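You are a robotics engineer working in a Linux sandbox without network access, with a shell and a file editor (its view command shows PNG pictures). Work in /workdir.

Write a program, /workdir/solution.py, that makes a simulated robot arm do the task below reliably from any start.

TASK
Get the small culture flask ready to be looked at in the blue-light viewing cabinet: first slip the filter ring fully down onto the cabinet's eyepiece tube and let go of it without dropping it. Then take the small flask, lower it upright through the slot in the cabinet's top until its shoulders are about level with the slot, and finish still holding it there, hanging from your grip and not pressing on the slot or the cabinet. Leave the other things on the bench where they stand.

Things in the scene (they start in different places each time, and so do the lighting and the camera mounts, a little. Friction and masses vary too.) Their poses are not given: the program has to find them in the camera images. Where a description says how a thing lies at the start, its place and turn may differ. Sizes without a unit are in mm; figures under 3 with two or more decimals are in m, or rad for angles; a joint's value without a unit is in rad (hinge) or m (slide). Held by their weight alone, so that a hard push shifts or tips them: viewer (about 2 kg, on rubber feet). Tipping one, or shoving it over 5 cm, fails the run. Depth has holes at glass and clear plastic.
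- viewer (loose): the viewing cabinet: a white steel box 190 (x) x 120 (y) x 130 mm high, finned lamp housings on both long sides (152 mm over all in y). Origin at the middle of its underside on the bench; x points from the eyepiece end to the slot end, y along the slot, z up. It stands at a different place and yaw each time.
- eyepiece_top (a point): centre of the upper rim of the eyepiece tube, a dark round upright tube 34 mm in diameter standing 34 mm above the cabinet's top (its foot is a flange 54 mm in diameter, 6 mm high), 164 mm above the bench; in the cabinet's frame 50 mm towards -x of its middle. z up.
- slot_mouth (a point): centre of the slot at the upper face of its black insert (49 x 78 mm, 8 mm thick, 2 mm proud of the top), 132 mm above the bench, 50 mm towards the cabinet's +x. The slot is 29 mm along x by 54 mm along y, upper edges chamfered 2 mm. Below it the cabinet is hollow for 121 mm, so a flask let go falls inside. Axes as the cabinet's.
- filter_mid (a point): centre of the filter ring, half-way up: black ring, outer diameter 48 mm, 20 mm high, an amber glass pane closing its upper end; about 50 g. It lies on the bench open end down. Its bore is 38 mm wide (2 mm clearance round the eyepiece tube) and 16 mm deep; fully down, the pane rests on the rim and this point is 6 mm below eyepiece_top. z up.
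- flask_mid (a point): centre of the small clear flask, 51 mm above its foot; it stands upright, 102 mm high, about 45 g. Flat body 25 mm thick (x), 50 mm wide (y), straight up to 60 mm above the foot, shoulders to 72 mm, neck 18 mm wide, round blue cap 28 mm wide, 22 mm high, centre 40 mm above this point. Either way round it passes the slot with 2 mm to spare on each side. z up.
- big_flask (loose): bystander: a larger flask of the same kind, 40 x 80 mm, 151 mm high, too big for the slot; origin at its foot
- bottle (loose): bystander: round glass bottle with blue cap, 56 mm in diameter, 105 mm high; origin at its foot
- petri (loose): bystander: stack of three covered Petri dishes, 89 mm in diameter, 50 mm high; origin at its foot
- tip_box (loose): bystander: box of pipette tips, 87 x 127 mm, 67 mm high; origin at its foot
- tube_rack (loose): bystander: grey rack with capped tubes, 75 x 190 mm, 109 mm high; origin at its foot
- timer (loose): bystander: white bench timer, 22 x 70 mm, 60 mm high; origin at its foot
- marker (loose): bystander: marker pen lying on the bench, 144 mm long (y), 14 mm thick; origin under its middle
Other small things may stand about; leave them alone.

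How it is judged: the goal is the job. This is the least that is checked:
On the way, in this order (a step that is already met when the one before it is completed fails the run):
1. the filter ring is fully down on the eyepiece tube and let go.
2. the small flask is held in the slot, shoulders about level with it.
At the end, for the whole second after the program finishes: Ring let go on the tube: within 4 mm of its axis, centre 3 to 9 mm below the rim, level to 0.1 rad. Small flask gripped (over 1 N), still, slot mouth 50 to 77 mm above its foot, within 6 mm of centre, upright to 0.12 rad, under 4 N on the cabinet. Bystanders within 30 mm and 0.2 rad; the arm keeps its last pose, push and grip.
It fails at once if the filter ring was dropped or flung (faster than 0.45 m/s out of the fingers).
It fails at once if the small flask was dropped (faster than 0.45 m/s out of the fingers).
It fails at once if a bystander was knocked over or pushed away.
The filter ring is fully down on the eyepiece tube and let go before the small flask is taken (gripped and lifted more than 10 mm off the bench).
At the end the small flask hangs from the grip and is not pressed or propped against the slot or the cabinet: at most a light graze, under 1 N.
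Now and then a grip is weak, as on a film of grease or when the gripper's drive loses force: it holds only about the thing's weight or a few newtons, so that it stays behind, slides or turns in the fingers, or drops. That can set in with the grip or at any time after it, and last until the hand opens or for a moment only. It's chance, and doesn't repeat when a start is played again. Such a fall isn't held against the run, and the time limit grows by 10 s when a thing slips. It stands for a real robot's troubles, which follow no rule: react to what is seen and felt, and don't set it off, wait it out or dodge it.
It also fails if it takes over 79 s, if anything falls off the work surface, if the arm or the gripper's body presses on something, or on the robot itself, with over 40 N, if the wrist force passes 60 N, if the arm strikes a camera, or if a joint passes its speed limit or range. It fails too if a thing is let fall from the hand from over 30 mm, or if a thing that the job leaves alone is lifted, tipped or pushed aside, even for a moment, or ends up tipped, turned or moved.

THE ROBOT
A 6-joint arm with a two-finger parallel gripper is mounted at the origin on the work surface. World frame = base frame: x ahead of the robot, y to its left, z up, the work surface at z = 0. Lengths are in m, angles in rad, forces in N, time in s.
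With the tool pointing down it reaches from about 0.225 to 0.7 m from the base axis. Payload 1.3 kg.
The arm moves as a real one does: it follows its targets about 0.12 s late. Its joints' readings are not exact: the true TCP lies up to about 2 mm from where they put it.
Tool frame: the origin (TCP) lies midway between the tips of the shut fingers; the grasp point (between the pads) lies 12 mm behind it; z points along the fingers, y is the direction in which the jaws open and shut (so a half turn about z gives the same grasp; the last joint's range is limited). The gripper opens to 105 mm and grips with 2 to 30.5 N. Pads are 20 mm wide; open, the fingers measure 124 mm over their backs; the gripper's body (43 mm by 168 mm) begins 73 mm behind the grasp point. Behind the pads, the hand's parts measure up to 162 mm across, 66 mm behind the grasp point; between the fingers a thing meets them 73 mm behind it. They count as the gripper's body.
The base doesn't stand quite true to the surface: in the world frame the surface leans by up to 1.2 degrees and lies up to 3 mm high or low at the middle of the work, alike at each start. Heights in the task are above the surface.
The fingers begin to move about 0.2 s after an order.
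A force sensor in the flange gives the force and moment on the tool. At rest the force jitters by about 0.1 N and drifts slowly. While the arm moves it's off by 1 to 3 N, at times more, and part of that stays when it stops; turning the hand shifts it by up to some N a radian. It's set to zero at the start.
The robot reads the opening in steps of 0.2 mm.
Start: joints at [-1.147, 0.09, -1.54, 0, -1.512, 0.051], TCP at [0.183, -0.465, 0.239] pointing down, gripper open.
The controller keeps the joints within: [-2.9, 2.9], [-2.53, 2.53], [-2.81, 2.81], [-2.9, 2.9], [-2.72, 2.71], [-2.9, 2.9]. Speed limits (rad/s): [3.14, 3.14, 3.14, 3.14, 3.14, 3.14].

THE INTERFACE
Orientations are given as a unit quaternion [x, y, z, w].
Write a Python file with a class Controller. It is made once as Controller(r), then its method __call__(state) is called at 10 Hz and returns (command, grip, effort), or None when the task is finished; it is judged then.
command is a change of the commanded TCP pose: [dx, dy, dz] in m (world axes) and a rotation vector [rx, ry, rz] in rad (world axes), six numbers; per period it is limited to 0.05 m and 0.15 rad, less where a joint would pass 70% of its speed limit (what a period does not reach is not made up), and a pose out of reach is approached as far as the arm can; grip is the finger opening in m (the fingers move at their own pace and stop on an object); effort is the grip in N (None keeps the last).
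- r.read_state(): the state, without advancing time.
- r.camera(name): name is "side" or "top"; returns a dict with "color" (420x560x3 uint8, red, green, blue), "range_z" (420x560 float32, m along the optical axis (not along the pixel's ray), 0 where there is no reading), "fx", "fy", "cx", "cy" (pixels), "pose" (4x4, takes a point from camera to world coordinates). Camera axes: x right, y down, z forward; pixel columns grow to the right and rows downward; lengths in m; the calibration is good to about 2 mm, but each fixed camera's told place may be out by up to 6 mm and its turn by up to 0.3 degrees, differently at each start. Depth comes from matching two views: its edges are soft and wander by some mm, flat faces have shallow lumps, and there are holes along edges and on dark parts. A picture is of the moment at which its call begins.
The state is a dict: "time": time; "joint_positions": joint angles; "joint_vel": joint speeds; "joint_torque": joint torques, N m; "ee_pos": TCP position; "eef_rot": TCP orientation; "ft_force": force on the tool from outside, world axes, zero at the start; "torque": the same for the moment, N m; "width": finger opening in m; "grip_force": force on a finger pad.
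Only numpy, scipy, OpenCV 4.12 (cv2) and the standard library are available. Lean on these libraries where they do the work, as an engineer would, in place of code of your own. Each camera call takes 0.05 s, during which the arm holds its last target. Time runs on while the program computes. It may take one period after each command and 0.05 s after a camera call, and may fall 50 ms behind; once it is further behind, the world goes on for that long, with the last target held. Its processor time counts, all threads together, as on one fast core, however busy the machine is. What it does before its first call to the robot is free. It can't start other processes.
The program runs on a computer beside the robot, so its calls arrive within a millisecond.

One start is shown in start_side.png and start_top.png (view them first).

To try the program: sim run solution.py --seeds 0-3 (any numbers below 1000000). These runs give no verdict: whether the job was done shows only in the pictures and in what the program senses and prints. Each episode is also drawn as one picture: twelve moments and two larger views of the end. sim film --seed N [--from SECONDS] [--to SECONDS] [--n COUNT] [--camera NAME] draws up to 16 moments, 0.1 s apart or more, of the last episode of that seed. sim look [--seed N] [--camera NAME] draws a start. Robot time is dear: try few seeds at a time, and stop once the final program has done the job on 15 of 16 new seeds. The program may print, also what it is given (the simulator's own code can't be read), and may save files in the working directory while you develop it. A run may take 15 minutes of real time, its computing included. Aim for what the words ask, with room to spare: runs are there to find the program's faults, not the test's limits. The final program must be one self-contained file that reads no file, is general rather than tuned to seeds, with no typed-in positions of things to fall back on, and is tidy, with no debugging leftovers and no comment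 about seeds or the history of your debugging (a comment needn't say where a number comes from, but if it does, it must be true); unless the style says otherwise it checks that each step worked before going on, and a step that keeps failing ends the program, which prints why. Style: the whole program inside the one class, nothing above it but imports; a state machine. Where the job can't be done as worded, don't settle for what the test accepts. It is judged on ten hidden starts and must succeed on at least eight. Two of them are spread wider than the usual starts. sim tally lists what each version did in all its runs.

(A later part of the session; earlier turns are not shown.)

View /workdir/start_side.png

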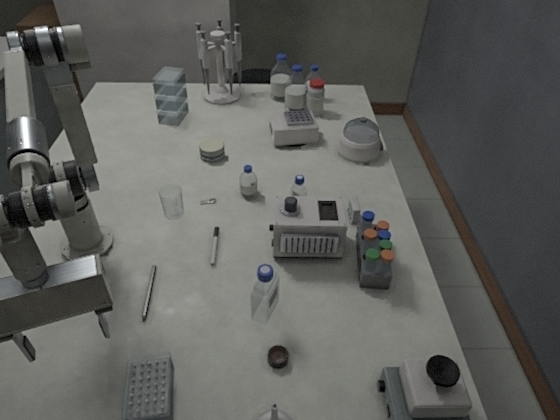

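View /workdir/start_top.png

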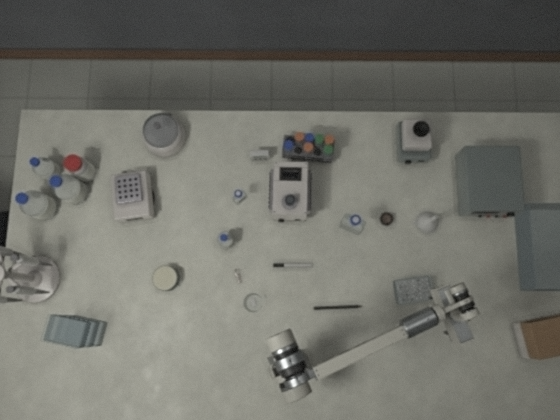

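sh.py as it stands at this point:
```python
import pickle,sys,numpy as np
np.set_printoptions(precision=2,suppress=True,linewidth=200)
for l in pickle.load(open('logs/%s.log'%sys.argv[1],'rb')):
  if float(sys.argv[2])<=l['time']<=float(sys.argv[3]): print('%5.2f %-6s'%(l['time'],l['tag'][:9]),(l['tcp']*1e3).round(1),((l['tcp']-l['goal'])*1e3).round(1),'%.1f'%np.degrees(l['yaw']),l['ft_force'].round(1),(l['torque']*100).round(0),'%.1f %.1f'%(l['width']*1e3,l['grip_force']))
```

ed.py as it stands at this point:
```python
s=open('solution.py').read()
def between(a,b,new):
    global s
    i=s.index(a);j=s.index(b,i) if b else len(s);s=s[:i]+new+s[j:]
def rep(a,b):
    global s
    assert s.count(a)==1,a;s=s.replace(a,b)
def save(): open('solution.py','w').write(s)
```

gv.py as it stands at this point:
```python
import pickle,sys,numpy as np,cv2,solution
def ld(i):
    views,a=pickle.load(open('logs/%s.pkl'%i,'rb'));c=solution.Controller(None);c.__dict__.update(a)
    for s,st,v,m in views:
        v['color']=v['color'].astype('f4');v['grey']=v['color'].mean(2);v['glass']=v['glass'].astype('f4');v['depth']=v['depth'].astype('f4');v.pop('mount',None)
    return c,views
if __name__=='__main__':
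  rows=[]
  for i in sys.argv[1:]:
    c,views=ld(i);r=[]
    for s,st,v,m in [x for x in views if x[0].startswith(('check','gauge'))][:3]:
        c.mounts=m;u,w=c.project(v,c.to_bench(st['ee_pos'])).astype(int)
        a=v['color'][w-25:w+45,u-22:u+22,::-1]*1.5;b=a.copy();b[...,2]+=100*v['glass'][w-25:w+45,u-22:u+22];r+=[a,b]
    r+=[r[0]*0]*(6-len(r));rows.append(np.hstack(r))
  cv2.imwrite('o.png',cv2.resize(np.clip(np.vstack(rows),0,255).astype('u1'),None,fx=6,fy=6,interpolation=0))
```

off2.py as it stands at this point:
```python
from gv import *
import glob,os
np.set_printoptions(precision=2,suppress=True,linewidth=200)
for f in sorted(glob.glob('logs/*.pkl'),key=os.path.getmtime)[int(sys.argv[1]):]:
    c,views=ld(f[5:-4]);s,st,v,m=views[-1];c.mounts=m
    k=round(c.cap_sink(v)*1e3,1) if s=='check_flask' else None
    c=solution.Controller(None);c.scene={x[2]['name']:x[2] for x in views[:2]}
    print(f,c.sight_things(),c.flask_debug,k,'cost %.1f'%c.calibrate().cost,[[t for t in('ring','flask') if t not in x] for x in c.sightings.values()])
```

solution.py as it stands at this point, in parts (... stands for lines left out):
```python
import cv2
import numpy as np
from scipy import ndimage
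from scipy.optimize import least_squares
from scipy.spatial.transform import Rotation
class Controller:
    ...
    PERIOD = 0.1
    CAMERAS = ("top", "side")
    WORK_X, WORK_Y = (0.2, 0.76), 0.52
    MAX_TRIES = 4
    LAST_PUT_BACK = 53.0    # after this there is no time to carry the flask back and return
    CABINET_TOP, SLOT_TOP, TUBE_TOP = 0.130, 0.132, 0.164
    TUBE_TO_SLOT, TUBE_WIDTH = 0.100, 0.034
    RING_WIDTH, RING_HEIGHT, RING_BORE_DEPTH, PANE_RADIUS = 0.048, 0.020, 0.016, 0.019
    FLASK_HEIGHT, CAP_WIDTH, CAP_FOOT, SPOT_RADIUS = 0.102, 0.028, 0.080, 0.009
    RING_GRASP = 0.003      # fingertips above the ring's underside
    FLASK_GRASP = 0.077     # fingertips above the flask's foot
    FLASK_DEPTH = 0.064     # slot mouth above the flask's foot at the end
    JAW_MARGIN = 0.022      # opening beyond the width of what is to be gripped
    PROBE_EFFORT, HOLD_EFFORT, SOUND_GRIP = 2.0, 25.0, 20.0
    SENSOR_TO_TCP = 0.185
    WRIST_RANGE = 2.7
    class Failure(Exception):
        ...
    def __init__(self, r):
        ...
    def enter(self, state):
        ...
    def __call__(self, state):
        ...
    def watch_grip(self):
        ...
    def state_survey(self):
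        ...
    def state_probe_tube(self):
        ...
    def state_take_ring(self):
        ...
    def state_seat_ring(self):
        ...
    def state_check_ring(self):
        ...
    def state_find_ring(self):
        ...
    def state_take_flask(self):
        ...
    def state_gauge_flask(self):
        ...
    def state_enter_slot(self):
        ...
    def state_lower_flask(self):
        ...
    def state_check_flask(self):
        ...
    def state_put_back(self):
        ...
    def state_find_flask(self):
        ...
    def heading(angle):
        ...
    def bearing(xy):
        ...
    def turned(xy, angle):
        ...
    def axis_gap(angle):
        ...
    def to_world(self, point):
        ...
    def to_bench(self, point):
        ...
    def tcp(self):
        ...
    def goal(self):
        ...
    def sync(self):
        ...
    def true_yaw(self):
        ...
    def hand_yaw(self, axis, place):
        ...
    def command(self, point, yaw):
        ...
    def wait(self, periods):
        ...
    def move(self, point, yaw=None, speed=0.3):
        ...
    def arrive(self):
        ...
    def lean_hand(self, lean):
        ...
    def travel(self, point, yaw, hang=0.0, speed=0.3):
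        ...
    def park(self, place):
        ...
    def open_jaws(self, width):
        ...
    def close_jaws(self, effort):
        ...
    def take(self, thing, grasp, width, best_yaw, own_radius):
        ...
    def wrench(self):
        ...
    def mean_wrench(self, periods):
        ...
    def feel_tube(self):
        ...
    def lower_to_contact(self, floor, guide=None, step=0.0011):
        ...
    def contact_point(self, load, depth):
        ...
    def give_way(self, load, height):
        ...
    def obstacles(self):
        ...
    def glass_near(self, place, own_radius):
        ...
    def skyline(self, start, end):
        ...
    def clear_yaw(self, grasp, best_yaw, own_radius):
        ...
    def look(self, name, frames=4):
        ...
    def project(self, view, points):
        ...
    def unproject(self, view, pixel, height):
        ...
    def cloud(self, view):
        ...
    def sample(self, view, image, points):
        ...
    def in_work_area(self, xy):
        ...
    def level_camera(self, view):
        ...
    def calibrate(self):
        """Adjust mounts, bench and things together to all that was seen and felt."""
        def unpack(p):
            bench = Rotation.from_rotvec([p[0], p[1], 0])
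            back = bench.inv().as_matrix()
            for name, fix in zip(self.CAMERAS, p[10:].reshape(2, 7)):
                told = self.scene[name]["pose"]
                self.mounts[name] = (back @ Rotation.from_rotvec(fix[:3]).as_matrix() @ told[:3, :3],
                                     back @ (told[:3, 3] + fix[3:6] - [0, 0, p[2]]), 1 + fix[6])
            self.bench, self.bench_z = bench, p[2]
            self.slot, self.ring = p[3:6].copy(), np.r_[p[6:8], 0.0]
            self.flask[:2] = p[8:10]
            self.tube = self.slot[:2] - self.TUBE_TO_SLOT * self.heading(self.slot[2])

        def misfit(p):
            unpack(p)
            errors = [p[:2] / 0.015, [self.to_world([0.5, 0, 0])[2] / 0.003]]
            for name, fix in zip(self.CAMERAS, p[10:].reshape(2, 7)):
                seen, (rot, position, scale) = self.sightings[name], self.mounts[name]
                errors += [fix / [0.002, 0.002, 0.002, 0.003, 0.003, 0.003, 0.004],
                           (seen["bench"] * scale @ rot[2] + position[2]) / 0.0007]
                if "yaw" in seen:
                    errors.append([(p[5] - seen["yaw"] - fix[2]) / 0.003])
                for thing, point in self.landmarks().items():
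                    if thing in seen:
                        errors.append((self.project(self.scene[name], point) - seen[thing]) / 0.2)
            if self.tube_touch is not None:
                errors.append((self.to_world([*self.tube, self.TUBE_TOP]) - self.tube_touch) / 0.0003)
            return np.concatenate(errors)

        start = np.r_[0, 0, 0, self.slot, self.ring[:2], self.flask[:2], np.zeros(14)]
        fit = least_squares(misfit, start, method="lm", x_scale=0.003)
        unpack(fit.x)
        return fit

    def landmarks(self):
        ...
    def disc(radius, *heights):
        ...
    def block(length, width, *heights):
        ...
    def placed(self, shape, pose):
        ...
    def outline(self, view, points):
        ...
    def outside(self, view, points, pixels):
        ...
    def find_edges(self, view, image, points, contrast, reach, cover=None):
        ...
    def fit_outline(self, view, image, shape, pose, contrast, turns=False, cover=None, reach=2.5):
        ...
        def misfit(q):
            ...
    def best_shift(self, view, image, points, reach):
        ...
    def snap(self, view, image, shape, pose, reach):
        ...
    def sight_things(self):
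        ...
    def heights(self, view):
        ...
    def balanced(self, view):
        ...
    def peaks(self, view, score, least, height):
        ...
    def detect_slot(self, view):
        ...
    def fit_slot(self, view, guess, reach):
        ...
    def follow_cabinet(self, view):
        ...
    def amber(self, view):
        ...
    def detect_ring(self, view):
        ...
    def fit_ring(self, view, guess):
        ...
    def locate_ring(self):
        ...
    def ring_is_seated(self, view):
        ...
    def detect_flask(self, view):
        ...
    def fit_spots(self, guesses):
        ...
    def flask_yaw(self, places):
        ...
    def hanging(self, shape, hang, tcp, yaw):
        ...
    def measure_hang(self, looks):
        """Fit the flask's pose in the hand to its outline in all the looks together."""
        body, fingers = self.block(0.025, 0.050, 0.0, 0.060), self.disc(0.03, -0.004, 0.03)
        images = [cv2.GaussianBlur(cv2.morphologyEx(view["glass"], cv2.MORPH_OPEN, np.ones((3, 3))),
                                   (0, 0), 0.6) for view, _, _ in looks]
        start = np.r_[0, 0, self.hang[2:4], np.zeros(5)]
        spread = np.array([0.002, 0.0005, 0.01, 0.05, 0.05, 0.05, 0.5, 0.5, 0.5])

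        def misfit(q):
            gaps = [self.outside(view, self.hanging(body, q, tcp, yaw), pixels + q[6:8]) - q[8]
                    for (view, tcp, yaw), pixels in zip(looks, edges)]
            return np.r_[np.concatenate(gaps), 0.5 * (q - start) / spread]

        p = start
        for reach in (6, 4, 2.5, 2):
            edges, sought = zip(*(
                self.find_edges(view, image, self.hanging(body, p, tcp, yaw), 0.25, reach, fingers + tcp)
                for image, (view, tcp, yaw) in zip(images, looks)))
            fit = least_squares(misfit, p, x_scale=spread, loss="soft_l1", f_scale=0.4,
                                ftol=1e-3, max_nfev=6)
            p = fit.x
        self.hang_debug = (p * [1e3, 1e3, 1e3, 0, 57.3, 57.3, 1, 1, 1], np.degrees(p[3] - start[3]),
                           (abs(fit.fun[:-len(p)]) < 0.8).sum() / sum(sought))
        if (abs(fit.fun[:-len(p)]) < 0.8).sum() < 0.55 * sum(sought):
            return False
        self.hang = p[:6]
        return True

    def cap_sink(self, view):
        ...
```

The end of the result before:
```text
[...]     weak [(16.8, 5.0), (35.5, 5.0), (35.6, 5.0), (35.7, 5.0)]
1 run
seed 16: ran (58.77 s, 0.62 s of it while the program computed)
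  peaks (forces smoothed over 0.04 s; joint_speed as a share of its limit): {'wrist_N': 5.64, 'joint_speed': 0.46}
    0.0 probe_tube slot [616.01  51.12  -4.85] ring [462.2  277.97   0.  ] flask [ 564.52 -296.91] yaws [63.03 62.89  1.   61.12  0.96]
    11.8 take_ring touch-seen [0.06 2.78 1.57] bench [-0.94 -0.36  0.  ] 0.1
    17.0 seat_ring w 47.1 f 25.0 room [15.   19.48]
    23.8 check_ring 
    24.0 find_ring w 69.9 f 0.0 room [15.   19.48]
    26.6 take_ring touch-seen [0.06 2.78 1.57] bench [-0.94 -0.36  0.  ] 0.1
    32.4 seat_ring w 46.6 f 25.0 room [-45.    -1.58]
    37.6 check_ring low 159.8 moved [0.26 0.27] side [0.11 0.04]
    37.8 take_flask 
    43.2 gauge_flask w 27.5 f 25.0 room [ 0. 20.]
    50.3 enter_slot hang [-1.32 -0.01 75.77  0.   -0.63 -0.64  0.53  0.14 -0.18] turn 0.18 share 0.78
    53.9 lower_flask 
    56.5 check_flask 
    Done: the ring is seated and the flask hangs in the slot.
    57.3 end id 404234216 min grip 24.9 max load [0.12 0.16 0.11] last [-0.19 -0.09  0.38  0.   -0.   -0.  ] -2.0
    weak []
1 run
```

```bash
cd /workdir; python3 sh.py 404234216 30.2 32.6 | cut -c1-110; python3 sh.py 404234216 35.3 36.9| cut -c1-110; cp solution.py solution_dbg.py; python3 - <<'E'
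from ed import *
import ed,re
between("        self.hang_debug","        if (abs(fit.fun","")
ed.s=''.join(l for l in ed.s.splitlines(True) if '_debug' not in l)
save()
E
cp $(ls -t pics/film_*_16.png | head -1) o.png; cat -n solution.py | sed -n 1,480p | cut -c1-140
```

View /workdir/o.png

```text
30.27 take_ring [576.2  60.5 165. ] [ 0.3  0.4 12. ] 40.2 [3.8 3.9 0.2] [ 19. -12.   9.] 69.9 0.0
30.37 take_ring [576.   60.6 159.3] [ 0.1  0.5 12. ] 40.2 [2.5 4.6 0.2] [ 21. -12.   9.] 69.9 0.0
30.47 take_ring [575.9  60.6 153.4] [-0.1  0.6 11.8] 40.2 [3.3 5.1 0.1] [ 21. -13.   9.] 69.9 0.0
30.57 take_ring [575.8  60.7 147.6] [-0.1  0.7 10.3] 40.2 [3.  4.7 1.4] [ 19. -12.   9.] 69.9 0.0
30.67 take_ring [575.7  60.8 142. ] [-0.2  0.8  7.6] 40.2 [3.4 3.8 0.6] [ 20. -14.   9.] 69.9 0.0
30.77 take_ring [575.7  60.8 137.6] [-0.3  0.7  4.6] 40.2 [2.4 5.1 1.1] [ 20. -12.   8.] 69.9 0.0
30.87 take_ring [575.7  60.6 134.7] [-0.2  0.5  1.7] 40.2 [3.1 4.  0.6] [ 18. -13.  10.] 69.9 0.0
30.97 take_ring [575.8  60.3 133.2] [-0.2  0.3  0.2] 40.2 [3.  4.4 0.9] [ 19. -13.   9.] 69.9 0.0
31.07 take_ring [575.9  60.2 133. ] [-0.   0.1  0. ] 40.2 [3.3 4.6 0.5] [ 18. -14.   9.] 69.9 0.0
31.17 take_ring [576.   60.1 133. ] [0. 0. 0.] 40.2 [3.2 4.7 0.5] [ 19. -13.   8.] 69.9 0.0
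31.27 take_ring [576.   60.1 133. ] [ 0. -0.  0.] 40.2 [3.2 4.6 0.5] [ 20. -13.   8.] 69.9 0.0
31.37 take_ring [576.  60. 133.] [ 0. -0.  0.] 40.2 [3.1 4.6 0.6] [ 20. -13.   9.] 55.9 0.0
31.47 take_ring [576.  60. 133.] [ 0.1 -0.1  0. ] 40.2 [3.1 4.7 0.7] [ 18. -14.   9.] 48.1 24.9
31.57 take_ring [576.  60. 133.] [ 0.   0.  -0.6] 40.2 [3.5 4.7 0.2] [ 18. -15.  10.] 48.1 24.9
31.67 take_ring [576.1  60.  133.1] [ 0.1 -0.  -1.8] 40.2 [3.3 4.9 0.9] [ 20. -16.   9.] 46.6 25.0
31.77 take_ring [576.   60.  133.1] [ 0.  -0.  -3.6] 40.2 [3.5 5.  0.4] [ 19. -17.   9.] 46.6 25.0
31.87 take_ring [575.2  59.8 133. ] [-0.8 -0.2 -6. ] 40.2 [3.3 5.  0.5] [ 20. -17.  10.] 46.6 25.0
31.97 take_ring [574.1  59.6 133.1] [-1.9 -0.3 -8.4] 40.2 [ 2.9  4.6 -0.1] [ 19. -13.  10.] 46.6 25.0
32.07 take_ring [574.   59.6 134.5] [-2.  -0.4 -8.7] 40.2 [3.3 4.6 0.1] [ 21. -13.   8.] 46.6 25.0
32.17 take_ring [574.6  59.7 137. ] [-1.4 -0.3 -7.4] 40.2 [ 3.6  4.9 -0.6] [ 21. -13.   7.] 46.6 25.0
32.27 take_ring [575.2  59.7 140.2] [-0.8 -0.3 -4.8] 40.2 [ 3.3  4.4 -0.2] [ 22. -13.   9.] 46.6 25.0
32.37 seat_ring [575.6  59.8 142.7] [-0.4 -0.2 -7.4] 40.2 [ 3.1  4.8 -0.6] [ 21. -12.   8.] 46.6 25.0
32.47 seat_ring [575.5  59.8 144.6] [ -0.5  -0.2 -15.7] 40.2 [ 3.3  5.2 -1.8] [ 22. -12.  10.] 46.6 25.0
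32.57 seat_ring [575.3  59.7 149.5] [ -0.7  -0.3 -26.1] 40.2 [ 2.3  5.5 -0.4] [ 21. -11.   8.] 46.6 25.0
35.37 seat_ring [516.3  62.8 168.7] [-0.1  0.3  2.3] 85.2 [ 1.1  6.4 -0.3] [28. -5. 14.] 46.6 25.0
35.47 seat_ring [516.3  62.8 167.5] [-0.1  0.3  2.2] 85.2 [ 1.   6.9 -0. ] [27. -5. 15.] 46.6 25.0
35.57 seat_ring [516.3  62.8 166.4] [-0.1  0.3  2.2] 85.2 [ 0.7  6.4 -0.1] [29. -5. 14.] 46.6 25.0
35.67 seat_ring [516.3  62.8 165.3] [-0.1  0.4  2.2] 85.2 [ 1.   6.7 -0.3] [29. -5. 16.] 46.6 25.0
35.77 seat_ring [516.5  62.9 164.6] [0.1 0.4 2.6] 85.2 [0.9 6.9 1.3] [28. -1. 15.] 46.6 25.0
35.87 seat_ring [516.7  62.9 163.8] [0.2 0.4 2.9] 85.2 [1.3 6.6 1.3] [27. -3. 17.] 46.6 25.0
35.97 seat_ring [516.6  62.9 162.5] [0.1 0.4 2.7] 85.2 [1.1 6.8 1.5] [28. -4. 16.] 46.6 25.0
36.07 seat_ring [516.4  63.  161. ] [-0.1  0.3  2.3] 85.2 [1.5 8.  0.1] [ 45. -10.  16.] 46.6 25.0
36.17 seat_ring [516.4  62.9 159.8] [-0.3  0.2  2.2] 85.2 [1.7 7.2 0.6] [ 33. -11.  18.] 46.6 25.0
36.27 seat_ring [516.4  63.  158.9] [ 0. -0.  0.] 85.2 [0.6 7.5 2.3] [40.  2. 16.] 46.6 25.0
36.37 seat_ring [516.7  63.  158.8] [ 0.3  0.1 -0.1] 85.2 [0.4 7.6 3. ] [48. 11. 17.] 46.6 25.0
36.47 seat_ring [516.7  63.1 158.8] [ 0.3  0.1 -0.1] 85.2 [0.4 7.6 3. ] [49.  9. 17.] 46.6 25.0
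36.57 seat_ring [516.7  63.1 158.8] [ 0.3  0.1 -0.1] 85.2 [0.3 7.8 2.8] [48. 11. 18.] 46.6 25.0
36.67 seat_ring [516.3  62.9 158.2] [-0.2 -0.  -0.7] 85.2 [ 1.1  7.5 -0.1] [29. -4. 17.] 60.8 0.0
36.77 seat_ring [516.2  62.9 158.1] [-0.2 -0.  -3.3] 85.2 [0.9 7.  0.4] [30. -5. 16.] 68.8 0.0
36.87 seat_ring [515.8  62.8 158.1] [-0.6 -0.1 -8.3] 85.2 [ 0.9  7.3 -0.5] [31. -5. 17.] 69.9 0.0
     1	import cv2
     2	import numpy as np
     3	from scipy import ndimage
     4	from scipy.optimize import least_squares
     5	from scipy.spatial.transform import Rotation
     6	
     7	
     8	class Controller:
     9	    """Seats the filter ring on the eyepiece, then hangs the small flask in the slot.
    10	
    11	    A state machine: each state is a generator that yields one command per period
    12	    and returns the name of the next state. Poses are in the bench frame (the world
    13	    frame leaned and raised onto the work surface) unless they are called "world".
    14	    A hand's yaw is that of the tool's x axis; the jaws move at right angles to it.
    15	    """
    16	
    17	    PERIOD = 0.1
    18	    CAMERAS = ("top", "side")
    19	    WORK_X, WORK_Y = (0.2, 0.76), 0.52
    20	    MAX_TRIES = 4
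    21	    LAST_PUT_BACK = 53.0    # after this there is no time to carry the flask back and return
    22	
    23	    CABINET_TOP, SLOT_TOP, TUBE_TOP = 0.130, 0.132, 0.164
    24	    TUBE_TO_SLOT, TUBE_WIDTH = 0.100, 0.034
    25	    RING_WIDTH, RING_HEIGHT, RING_BORE_DEPTH, PANE_RADIUS = 0.048, 0.020, 0.016, 0.019
    26	    FLASK_HEIGHT, CAP_WIDTH, CAP_FOOT, SPOT_RADIUS = 0.102, 0.028, 0.080, 0.009
    27	
    28	    RING_GRASP = 0.003      # fingertips above the ring's underside
    29	    FLASK_GRASP = 0.077     # fingertips above the flask's foot
    30	    FLASK_DEPTH = 0.064     # slot mouth above the flask's foot at the end
    31	    JAW_MARGIN = 0.022      # opening beyond the width of what is to be gripped
    32	    PROBE_EFFORT, HOLD_EFFORT, SOUND_GRIP = 2.0, 25.0, 20.0
    33	    SENSOR_TO_TCP = 0.185
    34	    WRIST_RANGE = 2.7
    35	
    36	    class Failure(Exception):
    37	        """The job cannot go on; the message says why."""
    38	
    39	    def __init__(self, r):
    40	        self.r = r
    41	        self.now = None
    42	        self.grip, self.effort = 0.07, self.PROBE_EFFORT
    43	        self.target = self.target_rot = self.yaw = None
    44	        self.lean = np.zeros(2)
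    45	        self.bench, self.bench_z = Rotation.identity(), 0.0
    46	        self.mounts = {}        # camera -> (rotation matrix, position, depth scale)
    47	        self.sightings = {}     # camera -> what it saw, for the calibration
    48	        self.scene = {}         # camera -> latest view of the uncovered bench
    49	        self.tube_touch = None  # world position of eyepiece_top, found by touch
    50	        self.tube = self.slot = self.ring = self.flask = None
    51	        self.hang = None        # flask in the hand: x, y, foot below the TCP, yaw, tilts about x, y
    52	        self.free = None        # the wrench with the flask hanging free
    53	        self.held = None        # (name, opening, pose of the hand where it was taken)
    54	        self.weak = 0           # periods for which the grip has been weak
    55	        self.tries = {}
    56	        self.enter("survey")
    57	
    58	    # ------------------------------------------------------------ state machine
    59	
    60	    def enter(self, state):
    61	        self.state = state
    62	        self.tries[state] = self.tries.get(state, 0) + 1
    63	        if self.tries[state] > self.MAX_TRIES:
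    64	            raise self.Failure("the step keeps failing")
    65	        self.steps = getattr(self, "state_" + state)()
    66	
    67	    def __call__(self, state):
    68	        self.now = state
    69	        if self.target is None:
    70	            self.sync()
    71	        try:
    72	            if self.held:
    73	                self.watch_grip()
    74	            while True:
    75	                try:
    76	                    return next(self.steps), self.grip, self.effort
    77	                except StopIteration as end:
    78	                    if end.value is None:
    79	                        return None
    80	                    self.enter(end.value)
    81	        except self.Failure as failure:
    82	            print(f"Stopped in {self.state}: {failure}")
    83	            return None
    84	
    85	    def watch_grip(self):
    86	        """Break off the current state if what is held is gone or the grip has gone weak."""
    87	        thing, width, grasp = self.held
    88	        self.weak = self.weak + 1 if self.now["grip_force"] < self.SOUND_GRIP else 0
    89	        lifting_off = self.tcp()[2] < grasp[2] + 0.015
    90	        if self.now["width"] < width - 0.006:
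    91	            print(f"{self.state}: the {thing} slipped out of the fingers")
    92	            self.held = None
    93	            self.enter("find_" + thing)
    94	        elif self.weak == (1 if lifting_off else 3) and self.state != "put_back":
    95	            print(f"{self.state}: the grip on the {thing} is weak")
    96	            # Over the cabinet, a ring is nearer the tube than the bench, and a flask
    97	            # drawn back out of the slot could be stripped from the fingers.
    98	            if thing == "ring":
    99	                worthwhile = self.tcp()[2] < self.CABINET_TOP
   100	            else:
   101	                worthwhile = (self.state not in ("lower_flask", "check_flask")
   102	                              and self.now["time"] < self.LAST_PUT_BACK)
   103	            if lifting_off or worthwhile:
   104	                self.enter("put_back")
   105	
   106	    def state_survey(self):
   107	        """Find the cabinet, the ring and the flask in both cameras."""
   108	        for name in self.CAMERAS:
   109	            self.scene[name] = self.look(name, frames=5)
   110	        if not self.sight_things():
   111	            yield from self.wait(2)
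   112	            return "survey"
   113	        self.calibrate()
   114	        return "probe_tube"
   115	
   116	    def state_probe_tube(self):
   117	        """Feel for the eyepiece with the jaws and tie the cameras to that point."""
   118	        across = self.hand_yaw(self.slot[2] + np.pi / 2, self.tube)
   119	        centre, level = self.tube.copy(), self.TUBE_TOP - 0.018
   120	        self.grip = 0.07
   121	        yield from self.travel([*centre, self.TUBE_TOP + 0.025], across)
   122	        yield from self.move([*centre, level], speed=0.08)
   123	        yield from self.wait(6)
   124	        self.sync()
   125	        along = self.hand_yaw(self.slot[2], self.tube)
   126	        for count, yaw in enumerate((across, along, across, along)):
   127	            if count:
   128	                yield from self.move([*centre, level], yaw)
   129	                yield from self.wait(3)
   130	            shift = yield from self.feel_tube()
   131	            if shift is None:
   132	                yield from self.move([*centre, self.TUBE_TOP + 0.04])
   133	                yield from self.park(centre)
   134	                return "survey"
   135	            jaws = self.heading(yaw + np.pi / 2)
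   136	            centre += jaws * (shift + (self.tcp()[:2] - centre) @ jaws)
   137	            if count and abs(shift) < 0.007:
   138	                break
   139	        self.grip = 0.07
   140	        yield from self.move([*centre, self.CABINET_TOP + 0.011], speed=0.05)
   141	        if (yield from self.lower_to_contact(self.CABINET_TOP - 0.012)) is None:
   142	            raise self.Failure("the cabinet's top is not where it was seen")
   143	        rim = self.tcp()[2] + self.TUBE_TOP - self.CABINET_TOP
   144	        self.tube_touch = self.to_world([*centre, rim])
   145	        yield from self.move([*centre, rim + 0.025], speed=0.12)
   146	        self.calibrate()
   147	        return "take_ring"
   148	
   149	    def state_take_ring(self):
   150	        grasp = self.ring + [0, 0, self.RING_GRASP]
   151	        yield from self.take("ring", grasp, self.RING_WIDTH, self.slot[2] + np.pi / 2, 0.028)
   152	        return "seat_ring" if self.held else "find_ring"
   153	
   154	    def state_seat_ring(self):
   155	        """Lower the ring over the tube; if it lands on the rim, move towards the contact."""
   156	        rim = self.TUBE_TOP + self.RING_GRASP
   157	        seated = rim - self.RING_BORE_DEPTH
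   158	        aim = self.tube.copy()
   159	        yaw = self.hand_yaw(self.slot[2] + np.pi / 2, aim)
   160	        yield from self.travel([*aim, rim + 0.02], yaw, self.RING_GRASP, speed=0.2)
   161	        for _ in range(5):
   162	            yield from self.move([*aim, rim + 0.006], speed=0.04)
   163	            free = yield from self.lower_to_contact(seated - 0.006, self.TUBE_TOP)
   164	            if free is None or self.tcp()[2] < rim - 0.005:
   165	                break
   166	            load = (yield from self.mean_wrench(4)) - free
   167	            contact = self.contact_point(load, self.RING_GRASP)
   168	            yield from self.move([*aim, rim + 0.008], speed=0.04)
   169	            aim += 0.002 * contact / np.linalg.norm(contact)
   170	        else:
   171	            print("seat_ring: the ring does not go onto the tube")
   172	            return "put_back"
   173	        self.held = None
   174	        yield from self.move(self.tcp(), speed=0.02)
   175	        yield from self.open_jaws(self.RING_WIDTH + self.JAW_MARGIN)
   176	        yield from self.move([*aim, self.TUBE_TOP + 0.045], speed=0.12)
   177	        return "check_ring"
   178	
   179	    def state_check_ring(self):
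   180	        yield from self.wait(2)
   181	        view = self.look("side")
   182	        self.follow_cabinet(view)
   183	        return "take_flask" if self.ring_is_seated(view) else "find_ring"
   184	
   185	    def state_find_ring(self):
   186	        """Look for the ring again after it slipped, stayed behind or did not seat."""
   187	        yield from self.park(self.tcp()[:2])
   188	        self.follow_cabinet(self.scene["side"])
   189	        if self.ring_is_seated(self.scene["side"]):
   190	            return "take_flask"
   191	        self.ring = self.locate_ring()
   192	        return "take_ring"
   193	
   194	    def state_take_flask(self):
   195	        grasp = np.array([*self.flask[:2], self.FLASK_GRASP])
   196	        yield from self.take("flask", grasp, self.CAP_WIDTH, self.flask[2] + np.pi / 2, 0.034)
   197	        self.hang = np.array([0, 0, self.FLASK_GRASP, self.flask[2] - self.yaw, 0, 0])
   198	        return "gauge_flask" if self.held else "find_flask"
   199	
   200	    def state_gauge_flask(self):
   201	        """Turn the flask half round above the slot to see how it hangs in the hand."""
   202	        hover = np.array([*self.slot[:2], self.SLOT_TOP + self.hang[2] + 0.022])
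   203	        first = self.hand_yaw(self.slot[2] - self.hang[3], hover)
   204	        bearing = self.bearing(hover)
   205	        last = np.clip(first + np.pi * np.sign(bearing - first),
   206	                       bearing - self.WRIST_RANGE, bearing + self.WRIST_RANGE)
   207	        yield from self.lean_hand([0, 0])
   208	        yield from self.travel(hover, first, self.hang[2], speed=0.2)
   209	        looks = []
   210	        for count, command in enumerate(self.move(hover, last)):
   211	            if count % 2 == 0:
   212	                looks.append((self.look("side", frames=1), self.tcp(), self.true_yaw()))
   213	            yield command
   214	        yield from self.wait(2)
   215	        looks.append((self.look("side", frames=1), self.tcp(), self.true_yaw()))
   216	        if not self.measure_hang(looks):
   217	            return "gauge_flask" if self.tries["gauge_flask"] == 1 else "put_back"
   218	        return "enter_slot" if self.hang[2] < self.FLASK_GRASP + 0.012 else "put_back"
   219	
   220	    def state_enter_slot(self):
   221	        """Bring the flask's foot into the slot; if it lands on an edge, move off that edge."""
   222	        yaw = self.hand_yaw(self.slot[2] - self.hang[3], self.slot)
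   223	        aim = self.slot[:2] - self.turned(self.hang[:2], yaw)
   224	        mouth = self.SLOT_TOP + self.hang[2]
   225	        yield from self.lean_hand(-self.hang[4:])
   226	        yield from self.move([*aim, mouth + 0.022], yaw)
   227	        for _ in range(4):
   228	            yield from self.move([*aim, mouth + 0.007], speed=0.03)
   229	            yield from self.wait(2)
   230	            self.free = yield from self.mean_wrench(3)
   231	            if (yield from self.lower_to_contact(mouth - 0.010, self.SLOT_TOP)) is None:
   232	                return "lower_flask"
   233	            load = (yield from self.mean_wrench(3)) - self.free
   234	            contact = self.turned(self.contact_point(load, self.hang[2]), -self.slot[2])
   235	            yield from self.move([*aim, mouth + 0.012], speed=0.04)
   236	            edge = contact / [0.0125, 0.025]
   237	            edge = np.sign(edge) * (abs(edge) > 0.7 * abs(edge).max())
   238	            aim -= self.turned(0.0014 * edge, self.slot[2])
   239	        yield from self.move([*aim, mouth + 0.022], speed=0.04)
   240	        return "gauge_flask"
   241	
   242	    def state_lower_flask(self):
   243	        """Lower the flask to its shoulders, giving way to any wall that it brushes."""
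   244	        while self.goal()[2] > self.SLOT_TOP + self.hang[2] - self.FLASK_DEPTH:
   245	            load = self.wrench() - self.free
   246	            if load[2] > 3.0:
   247	                mouth = self.SLOT_TOP + self.hang[2]
   248	                yield from self.move([*self.goal()[:2], mouth + 0.022], speed=0.04)
   249	                return "gauge_flask"
   250	            shift = self.give_way(load, self.SLOT_TOP)
   251	            yield self.command(self.goal() + [*shift, -0.002], self.yaw)
   252	        return "check_flask"
   253	
   254	    def state_check_flask(self):
   255	        """Make sure that the flask hangs free and at the right height."""
   256	        for _ in range(6):
   257	            yield from self.wait(4)
   258	            load = (yield from self.mean_wrench(4)) - self.free
   259	            shift = self.give_way(load, self.SLOT_TOP)
   260	            sunk = self.cap_sink(self.look("side"))
   261	            if shift.any():
   262	                yield from self.move(self.goal() + [*(3 * shift), 0])
   263	            elif abs(load[5]) > 0.03:
   264	                yield from self.move(self.goal(), self.yaw + 0.015 * np.sign(load[5]))
   265	            elif sunk > 0.006 or load[2] > 1.0:
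   266	                yield from self.move(self.goal() + [0, 0, max(sunk, 0.002)], speed=0.02)
   267	            else:
   268	                print("Done: the ring is seated and the flask hangs in the slot.")
   269	                return None
   270	        raise self.Failure("the flask does not come to hang freely in the slot")
   271	
   272	    def state_put_back(self):
   273	        """Stand a badly held thing where it came from, to take it anew."""
   274	        thing, width, grasp = self.held
   275	        above = grasp[:3] + [0, 0, 0.028]
   276	        if np.linalg.norm(self.goal()[:2] - grasp[:2]) > 0.01:
   277	            yield from self.travel(above, grasp[3], above[2], speed=0.15)
   278	        elif self.goal()[2] > above[2]:
   279	            yield from self.move(above, grasp[3], speed=0.12)
   280	        yield from self.wait(3)
   281	        yield from self.lower_to_contact(grasp[2] + 0.002, step=0.002)
   282	        yield from self.move([*grasp[:2], max(self.tcp()[2] - 0.003, grasp[2])], speed=0.03)
   283	        self.held = None
   284	        yield from self.open_jaws(width + self.JAW_MARGIN)
   285	        yield from self.lean_hand([0, 0])
   286	        return "take_" + thing
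   287	
   288	    def state_find_flask(self):
   289	        """Look for the flask again after it slipped or stayed behind."""
   290	        yield from self.park(self.tcp()[:2])
   291	        guess = self.detect_flask(self.scene["top"])
   292	        if guess is None:
   293	            raise self.Failure("the flask no longer stands on the bench")
   294	        places = self.fit_spots({name: guess for name in self.CAMERAS})
   295	        if not places:
   296	            raise self.Failure("the flask cannot be made out")
   297	        self.flask = np.r_[np.mean(list(places.values()), axis=0), self.flask_yaw(places)]
   298	        return "take_flask"
   299	
   300	    # ------------------------------------------------------------------- motion
   301	
   302	    @staticmethod
   303	    def heading(angle):
   304	        return np.array([np.cos(angle), np.sin(angle)])
   305	
   306	    @staticmethod
   307	    def bearing(xy):
   308	        return np.arctan2(xy[1], xy[0])
   309	
   310	    @staticmethod
   311	    def turned(xy, angle):
   312	        c, s = np.cos(angle), np.sin(angle)
   313	        return np.asarray(xy) @ np.array([[c, s], [-s, c]])
   314	
   315	    @staticmethod
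   316	    def axis_gap(angle):
   317	        """An angle reduced to a quarter turn either way."""
   318	        return (angle + np.pi / 2) % np.pi - np.pi / 2
   319	
   320	    def to_world(self, point):
   321	        return self.bench.apply(point) + [0, 0, self.bench_z]
   322	
   323	    def to_bench(self, point):
   324	        return self.bench.inv().apply(point - np.array([0, 0, self.bench_z]))
   325	
   326	    def tcp(self):
   327	        return self.to_bench(self.now["ee_pos"])
   328	
   329	    def goal(self):
   330	        return self.to_bench(self.target)
   331	
   332	    def sync(self):
   333	        """Take the pose of the resting arm as the commanded one."""
   334	        self.target = np.array(self.now["ee_pos"])
   335	        self.target_rot = Rotation.from_quat(self.now["eef_rot"])
   336	        if self.yaw is None:
   337	            self.yaw = self.true_yaw()
   338	
   339	    def true_yaw(self):
   340	        hand = self.bench.inv() * Rotation.from_quat(self.now["eef_rot"])
   341	        return self.bearing(hand.apply([1, 0, 0]))
   342	
   343	    def hand_yaw(self, axis, place):
   344	        """Of the yaws half a turn apart, the nearest that the last joint allows there."""
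   345	        options = self.yaw + self.axis_gap(axis - self.yaw) + np.pi * np.array([0, 1, -1])
   346	        options = options[abs(options - self.bearing(place)) < self.WRIST_RANGE]
   347	        return options[np.argmin(abs(options - self.yaw))]
   348	
   349	    def command(self, point, yaw):
   350	        """The command that puts the target there, with the hand at that yaw."""
   351	        target = self.to_world(point)
   352	        rot = (self.bench * Rotation.from_rotvec([0, 0, yaw])
   353	               * Rotation.from_rotvec([*self.lean, 0]) * Rotation.from_rotvec([np.pi, 0, 0]))
   354	        change = np.r_[target - self.target, (rot * self.target_rot.inv()).as_rotvec()]
   355	        self.target, self.target_rot, self.yaw = target, rot, yaw
   356	        return change
   357	
   358	    def wait(self, periods):
   359	        for _ in range(periods):
   360	            yield np.zeros(6)
   361	
   362	    def move(self, point, yaw=None, speed=0.3):
   363	        """A straight move that speeds up and slows down smoothly."""
   364	        start, start_yaw = self.goal(), self.yaw
   365	        way, turn = np.asarray(point) - start, 0.0 if yaw is None else yaw - start_yaw
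   366	        twist = turn - self.bearing(point) + self.bearing(start)
   367	        cruise = max(np.linalg.norm(way) / speed, abs(turn) / 1.3, abs(twist) / 1.5) / self.PERIOD
   368	        ramp = int(np.clip(np.ceil(cruise), 1, 4))
   369	        pace = np.convolve(np.ones(max(int(np.ceil(cruise)), 1)), np.ones(ramp))
   370	        for share in np.cumsum(pace) / pace.sum():
   371	            yield self.command(start + share * way, start_yaw + share * turn)
   372	
   373	    def arrive(self):
   374	        """Wait for the arm to catch up with its target; says whether it does."""
   375	        for _ in range(10):
   376	            yield np.zeros(6)
   377	            error = self.tcp() - self.goal()
   378	            turn = Rotation.from_quat(self.now["eef_rot"]) * self.target_rot.inv()
   379	            if np.linalg.norm(error[:2]) < 0.002 and abs(error[2]) < 0.005 and turn.magnitude() < 0.012:
   380	                return True
   381	        return False
   382	
   383	    def lean_hand(self, lean):
   384	        """Lean the hand off the bench's normal by that rotation about its own x and y."""
   385	        steps = int(np.ceil(np.linalg.norm(lean - self.lean) / 0.03))
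   386	        for self.lean in np.linspace(self.lean, lean, steps + 1)[1:]:
   387	            yield self.command(self.goal(), self.yaw)
   388	
   389	    def travel(self, point, yaw, hang=0.0, speed=0.3):
   390	        """Up, across and down, with a load that hangs so far below the fingertips."""
   391	        start = self.goal()
   392	        height = max(self.skyline(start[:2], np.asarray(point[:2])) + hang + 0.02, point[2])
   393	        if start[2] < height - 0.003:
   394	            yield from self.move([*start[:2], height], speed=min(speed, 0.2))
   395	        yield from self.move([*point[:2], height], yaw, speed)
   396	        # What a limit of speed or reach cut off the commands is not made up by the arm.
   397	        for _ in range(3):
   398	            if (yield from self.arrive()):
   399	                break
   400	            self.sync()
   401	            height = max(self.tcp()[2] - 0.005, point[2])
   402	            yield from self.move([*point[:2], height], yaw, speed=0.08)
   403	        else:
   404	            raise self.Failure("the place is out of reach")
   405	        if height > point[2]:
   406	            yield from self.move(point, speed=0.2)
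   407	
   408	    def park(self, place):
   409	        """Take the empty hand out of the cameras' way and look at the bench afresh."""
   410	        if self.grip == 0:
   411	            # Shut fingers may be right over what they lost: opening there could drag it over.
   412	            yield from self.move([*self.goal()[:2], max(self.goal()[2], self.tcp()[2]) + 0.015])
   413	        yield from self.open_jaws(max(self.grip, self.CAP_WIDTH))
   414	        yield from self.lean_hand([0, 0])
   415	        spot = 0.31 * self.heading(-1.0 if self.bearing(place) > -0.1 else 1.0)
   416	        yield from self.travel([*spot, 0.22], self.hand_yaw(self.yaw, spot))
   417	        for name in self.CAMERAS:
   418	            self.scene[name] = self.look(name)
   419	
   420	    # ----------------------------------------------------------- grip and touch
   421	
   422	    def open_jaws(self, width):
   423	        self.grip = width
   424	        for _ in range(15):
   425	            if self.now["width"] > width - 0.006:
   426	                return
   427	            yield np.zeros(6)
   428	        raise self.Failure("the fingers do not open")
   429	
   430	    def close_jaws(self, effort):
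   431	        """Shut the fingers until they stop; returns the opening."""
   432	        self.grip, self.effort = 0.0, effort
   433	        yield from self.wait(4)
   434	        for _ in range(15):
   435	            before = self.now["width"]
   436	            yield np.zeros(6)
   437	            if abs(self.now["width"] - before) < 0.0003:
   438	                break
   439	        return self.now["width"]
   440	
   441	    def take(self, thing, grasp, width, best_yaw, own_radius):
   442	        """Grip the round thing at `grasp` from above and ease it off; sets `held` if it is there."""
   443	        opening = self.grip = width + self.JAW_MARGIN
   444	        if np.linalg.norm(self.goal() - grasp) > 0.03:
   445	            yaw = self.hand_yaw(self.clear_yaw(grasp, best_yaw, own_radius), grasp)
   446	            yield from self.travel(grasp + [0, 0, 0.04], yaw)
   447	        free = self.wrench()
   448	        for command in self.move(grasp, speed=0.06):
   449	            yield command
   450	            if self.wrench()[2] - free[2] > 5.0:
   451	                yield from self.move(self.tcp() + [0, 0, 0.03], speed=0.1)
   452	                print(f"{self.state}: the hand met something on its way down")
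   453	                return
   454	        yield from self.wait(2)
   455	        shut = yield from self.close_jaws(self.HOLD_EFFORT)
   456	        self.sync()
   457	        if abs(shut - width) < 0.004:
   458	            self.held, self.weak = (thing, shut, np.r_[grasp, self.yaw]), 0
   459	            yield from self.move(self.goal() + [0, 0, 0.012], speed=0.03)
   460	        else:
   461	            yield from self.open_jaws(opening)
   462	
   463	    def wrench(self):
   464	        return np.r_[self.now["ft_force"], self.now["torque"]]
   465	
   466	    def mean_wrench(self, periods):
   467	        samples = []
   468	        for _ in range(periods):
   469	            yield np.zeros(6)
   470	            samples.append(self.wrench())
   471	        return np.mean(samples, axis=0)
   472	
   473	    def feel_tube(self):
   474	        """Close gently on the tube; returns its offset from the TCP along the jaws."""
   475	        free = self.wrench()
   476	        width = yield from self.close_jaws(self.PROBE_EFFORT)
   477	        load = (yield from self.mean_wrench(2)) - free
   478	        side = np.sign(load[:2] @ self.heading(self.yaw + np.pi / 2))
   479	        self.grip = 0.07
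   480	        touching = self.tcp()
```

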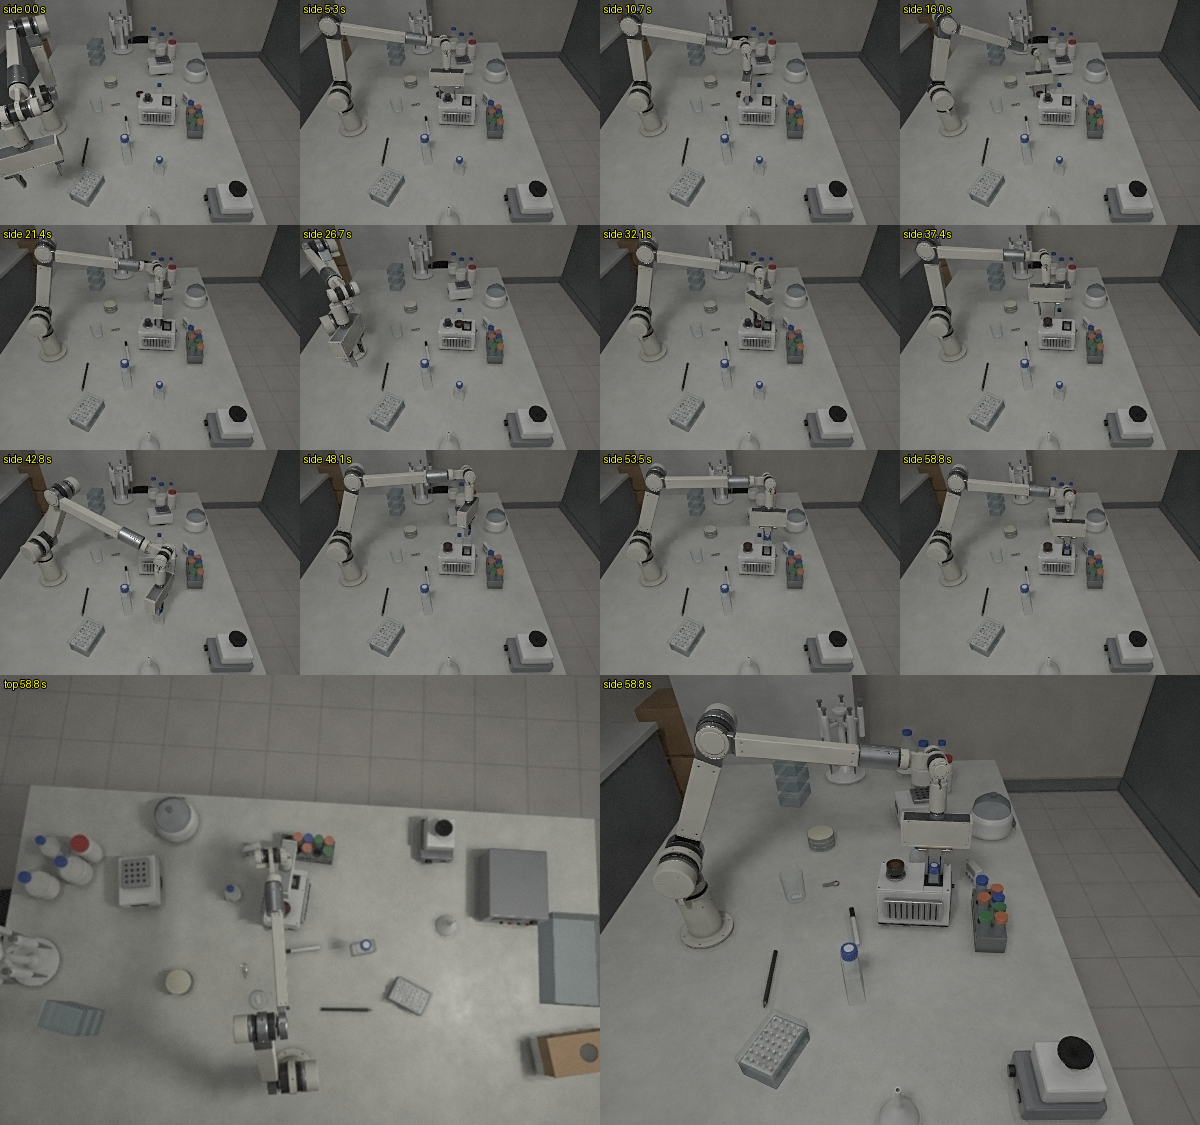

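```bash
cd /workdir; python3 - <<'E'
from ed import *
rep('''            return "put_back"
        self.held = None
        yield from self.move(self.tcp(), speed=0.02)
''','''            return "put_back"
        for _ in range(2):
            if self.tcp()[2] > seated + 0.003:
                yield from self.lower_to_contact(seated - 0.002, self.TUBE_TOP)
        self.held = None
        yield from self.move(self.tcp(), speed=0.02)
''')
rep('''            yield from self.wait(2)
            return "survey"
''','''            aside = 0.33 * self.heading(np.copysign(1.5, self.goal()[1]))
            yield from self.move([*aside, 0.26], self.hand_yaw(self.yaw, aside))
            yield from self.arrive()
            return "survey"
''')
rep('''        self.grip = 0.07
        yield from self.move([*centre, self.CABINET_TOP + 0.011]''','''        yield from self.move([*centre, self.CABINET_TOP + 0.011]''')
rep('''        self.grip = 0.07
        touching = self.tcp()
        yield from self.open_jaws(0.07)''','''        touching = self.tcp()
        yield from self.open_jaws(self.PROBE_OPENING)''')
rep("        self.grip = 0.07\n","        self.grip = self.PROBE_OPENING\n")
rep("self.grip, self.effort = 0.07, self.PROBE_EFFORT","self.grip, self.effort = self.PROBE_OPENING, self.PROBE_EFFORT")
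rep("    PROBE_EFFORT, HOLD","    PROBE_OPENING = 0.070\n    PROBE_EFFORT, HOLD")
rep('''        unpack(fit.x)
        return fit
''','''        unpack(fit.x)
''')
save()
E
python3 - <<'E'
from gv import *
import glob,os
np.set_printoptions(precision=2,suppress=True,linewidth=200)
for f in sorted(glob.glob('logs/*.pkl'),key=os.path.getmtime)[4:]:
  c,views=ld(f[5:-4]);self=c
  v=views[0][2];t=solution.Controller(None);t.level_camera(v)
  radius = np.hypot(*np.mgrid[-9:10, -9:10])
  pane, wall = (part / part.sum() for part in (radius < 4.8, (radius > 6.5) & (radius < 8.5)))
  score = cv2.filter2D(t.amber(v), -1, pane) - cv2.filter2D(v["glass"], -1, wall)
  pk=t.peaks(v,score,.05,.02);b=t.balanced(v)[pk[0][1]-2:pk[0][1]+3,pk[0][0]-2:pk[0][0]+3].mean((0,1))
  print(f[5:9],'top',np.array([score[p[1],p[0]] for p in pk[:3]]),'%.2f %.2f'%(b[0]/b[2],b.mean()),end='  ')
  for s,st,view,m in views:
    if s=='check_ring':
      c.mounts=m;pane=c.disc(.019,.168)+[*c.tube,0];u=c.project(view,[*c.tube,.168]).round().astype(int);b=c.balanced(view)[u[1]-2:u[1]+3,u[0]-2:u[0]+3].mean((0,1))
      p=c.fit_slot(view,c.slot,8)
      print('seated',*c.best_shift(view,c.amber(view),pane,8),'%.2f %.2f'%(b[0]/b[2],b.mean()),'slot',None if p is None else (p-c.slot)*[1e3,1e3,57],end='')
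  print()
E
```

```text
5268 top [0.99 0.99 0.11] 1.23 0.47  seated [0 0] 0.8939393162727356 1.37 0.46 slot [ 0.05 -0.42  0.04]
4201 top [1.  0.2 0.2] 1.15 0.57  seated [-1  1] 0.7720430493354797 1.21 0.45 slot [ 0.35 -0.09 -0.01]
4074 top [1. 1.] 1.21 0.47  seated [ 0 -1] 0.8153609037399292 1.22 0.49 slot [-0.14  0.09  0.08]
5750 top [1.   0.15 0.11] 1.27 0.44  seated [ 0 -1] 0.8417433500289917 1.31 0.42 slot [ 0.17 -0.63  0.03]
7239 top [1.   1.   0.09] 1.12 0.48  seated [0 0] 0.9333333373069763 1.13 0.54 slot [-0.24 -0.34  0.04]
8978 top [1.   1.   0.11] 1.20 0.46  seated [0 0] 0.833013653755188 1.17 0.50 slot [-0.28 -0.29  0.1 ]
8759 top [1.   1.   0.09] 1.14 0.53  seated [0 0] 0.8551810383796692 1.48 0.36 slot [ 0.05  0.02 -0.19]
2355 top [1.] 1.20 0.51  seated [0 0] 0.9208754301071167 1.18 0.48 slot [ 0.07  0.05 -0.02]
1850 top [1.   0.06 0.06] 1.31 0.43  seated [-1  0] 0.8492261171340942 1.47 0.36 slot [-0.16  0.23  0.11]
4830 top [1.] 1.12 0.58  seated [0 0] 0.8351424336433411 1.10 0.63 slot [ 0.31  0.19 -0.03]
6296 top [1.   0.06 0.06] 1.25 0.48  seated [0 0] 0.954954981803894 1.19 0.48 slot [ 0.03 -0.08 -0.01]
3284 top [1.] 1.25 0.44  seated [0 0] 0.8564972877502441 1.19 0.49 slot [-0.27 -0.1   0.07]
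8491 top [1.   0.15 0.07] 1.19 0.52  seated [-1 -1] 0.7928261756896973 1.36 0.38 slot [-0.5  -0.22  0.01]
7228 top [1.   0.13 0.08] 1.08 0.65  seated [-1  0] 0.8165785074234009 1.34 0.31 slot [-0.06  0.21 -0.17]
6635 top [1. 1.] 1.11 0.54  seated [0 0] 0.8878475427627563 1.11 0.59 slot [-0.15 -0.28 -0.13]
8264 top [1. 1.] 1.11 0.54  seated [0 0] 0.7521086931228638 1.11 0.59 slot [-0.15 -0.21 -0.12]
8962 top [1.   0.15 0.07] 1.19 0.52  seated [-1  0] 0.7371675968170166 1.36 0.38 slot [-0.51 -0.21 -0.04]
5712 top [1. 1.] 1.11 0.54  seated [0 0] 0.9339268803596497 1.11 0.59 slot [-0.16 -0.28 -0.1 ]
4042 top [1.  0.2 0.2] 1.23 0.49  seated [-5  4] 7.709881821343814e-17 0.93 0.44 slot [-0.14  0.71  0.54]seated [0 0] 0.82201087474823 1.49 0.35 slot [0.15 0.58 0.19]
```

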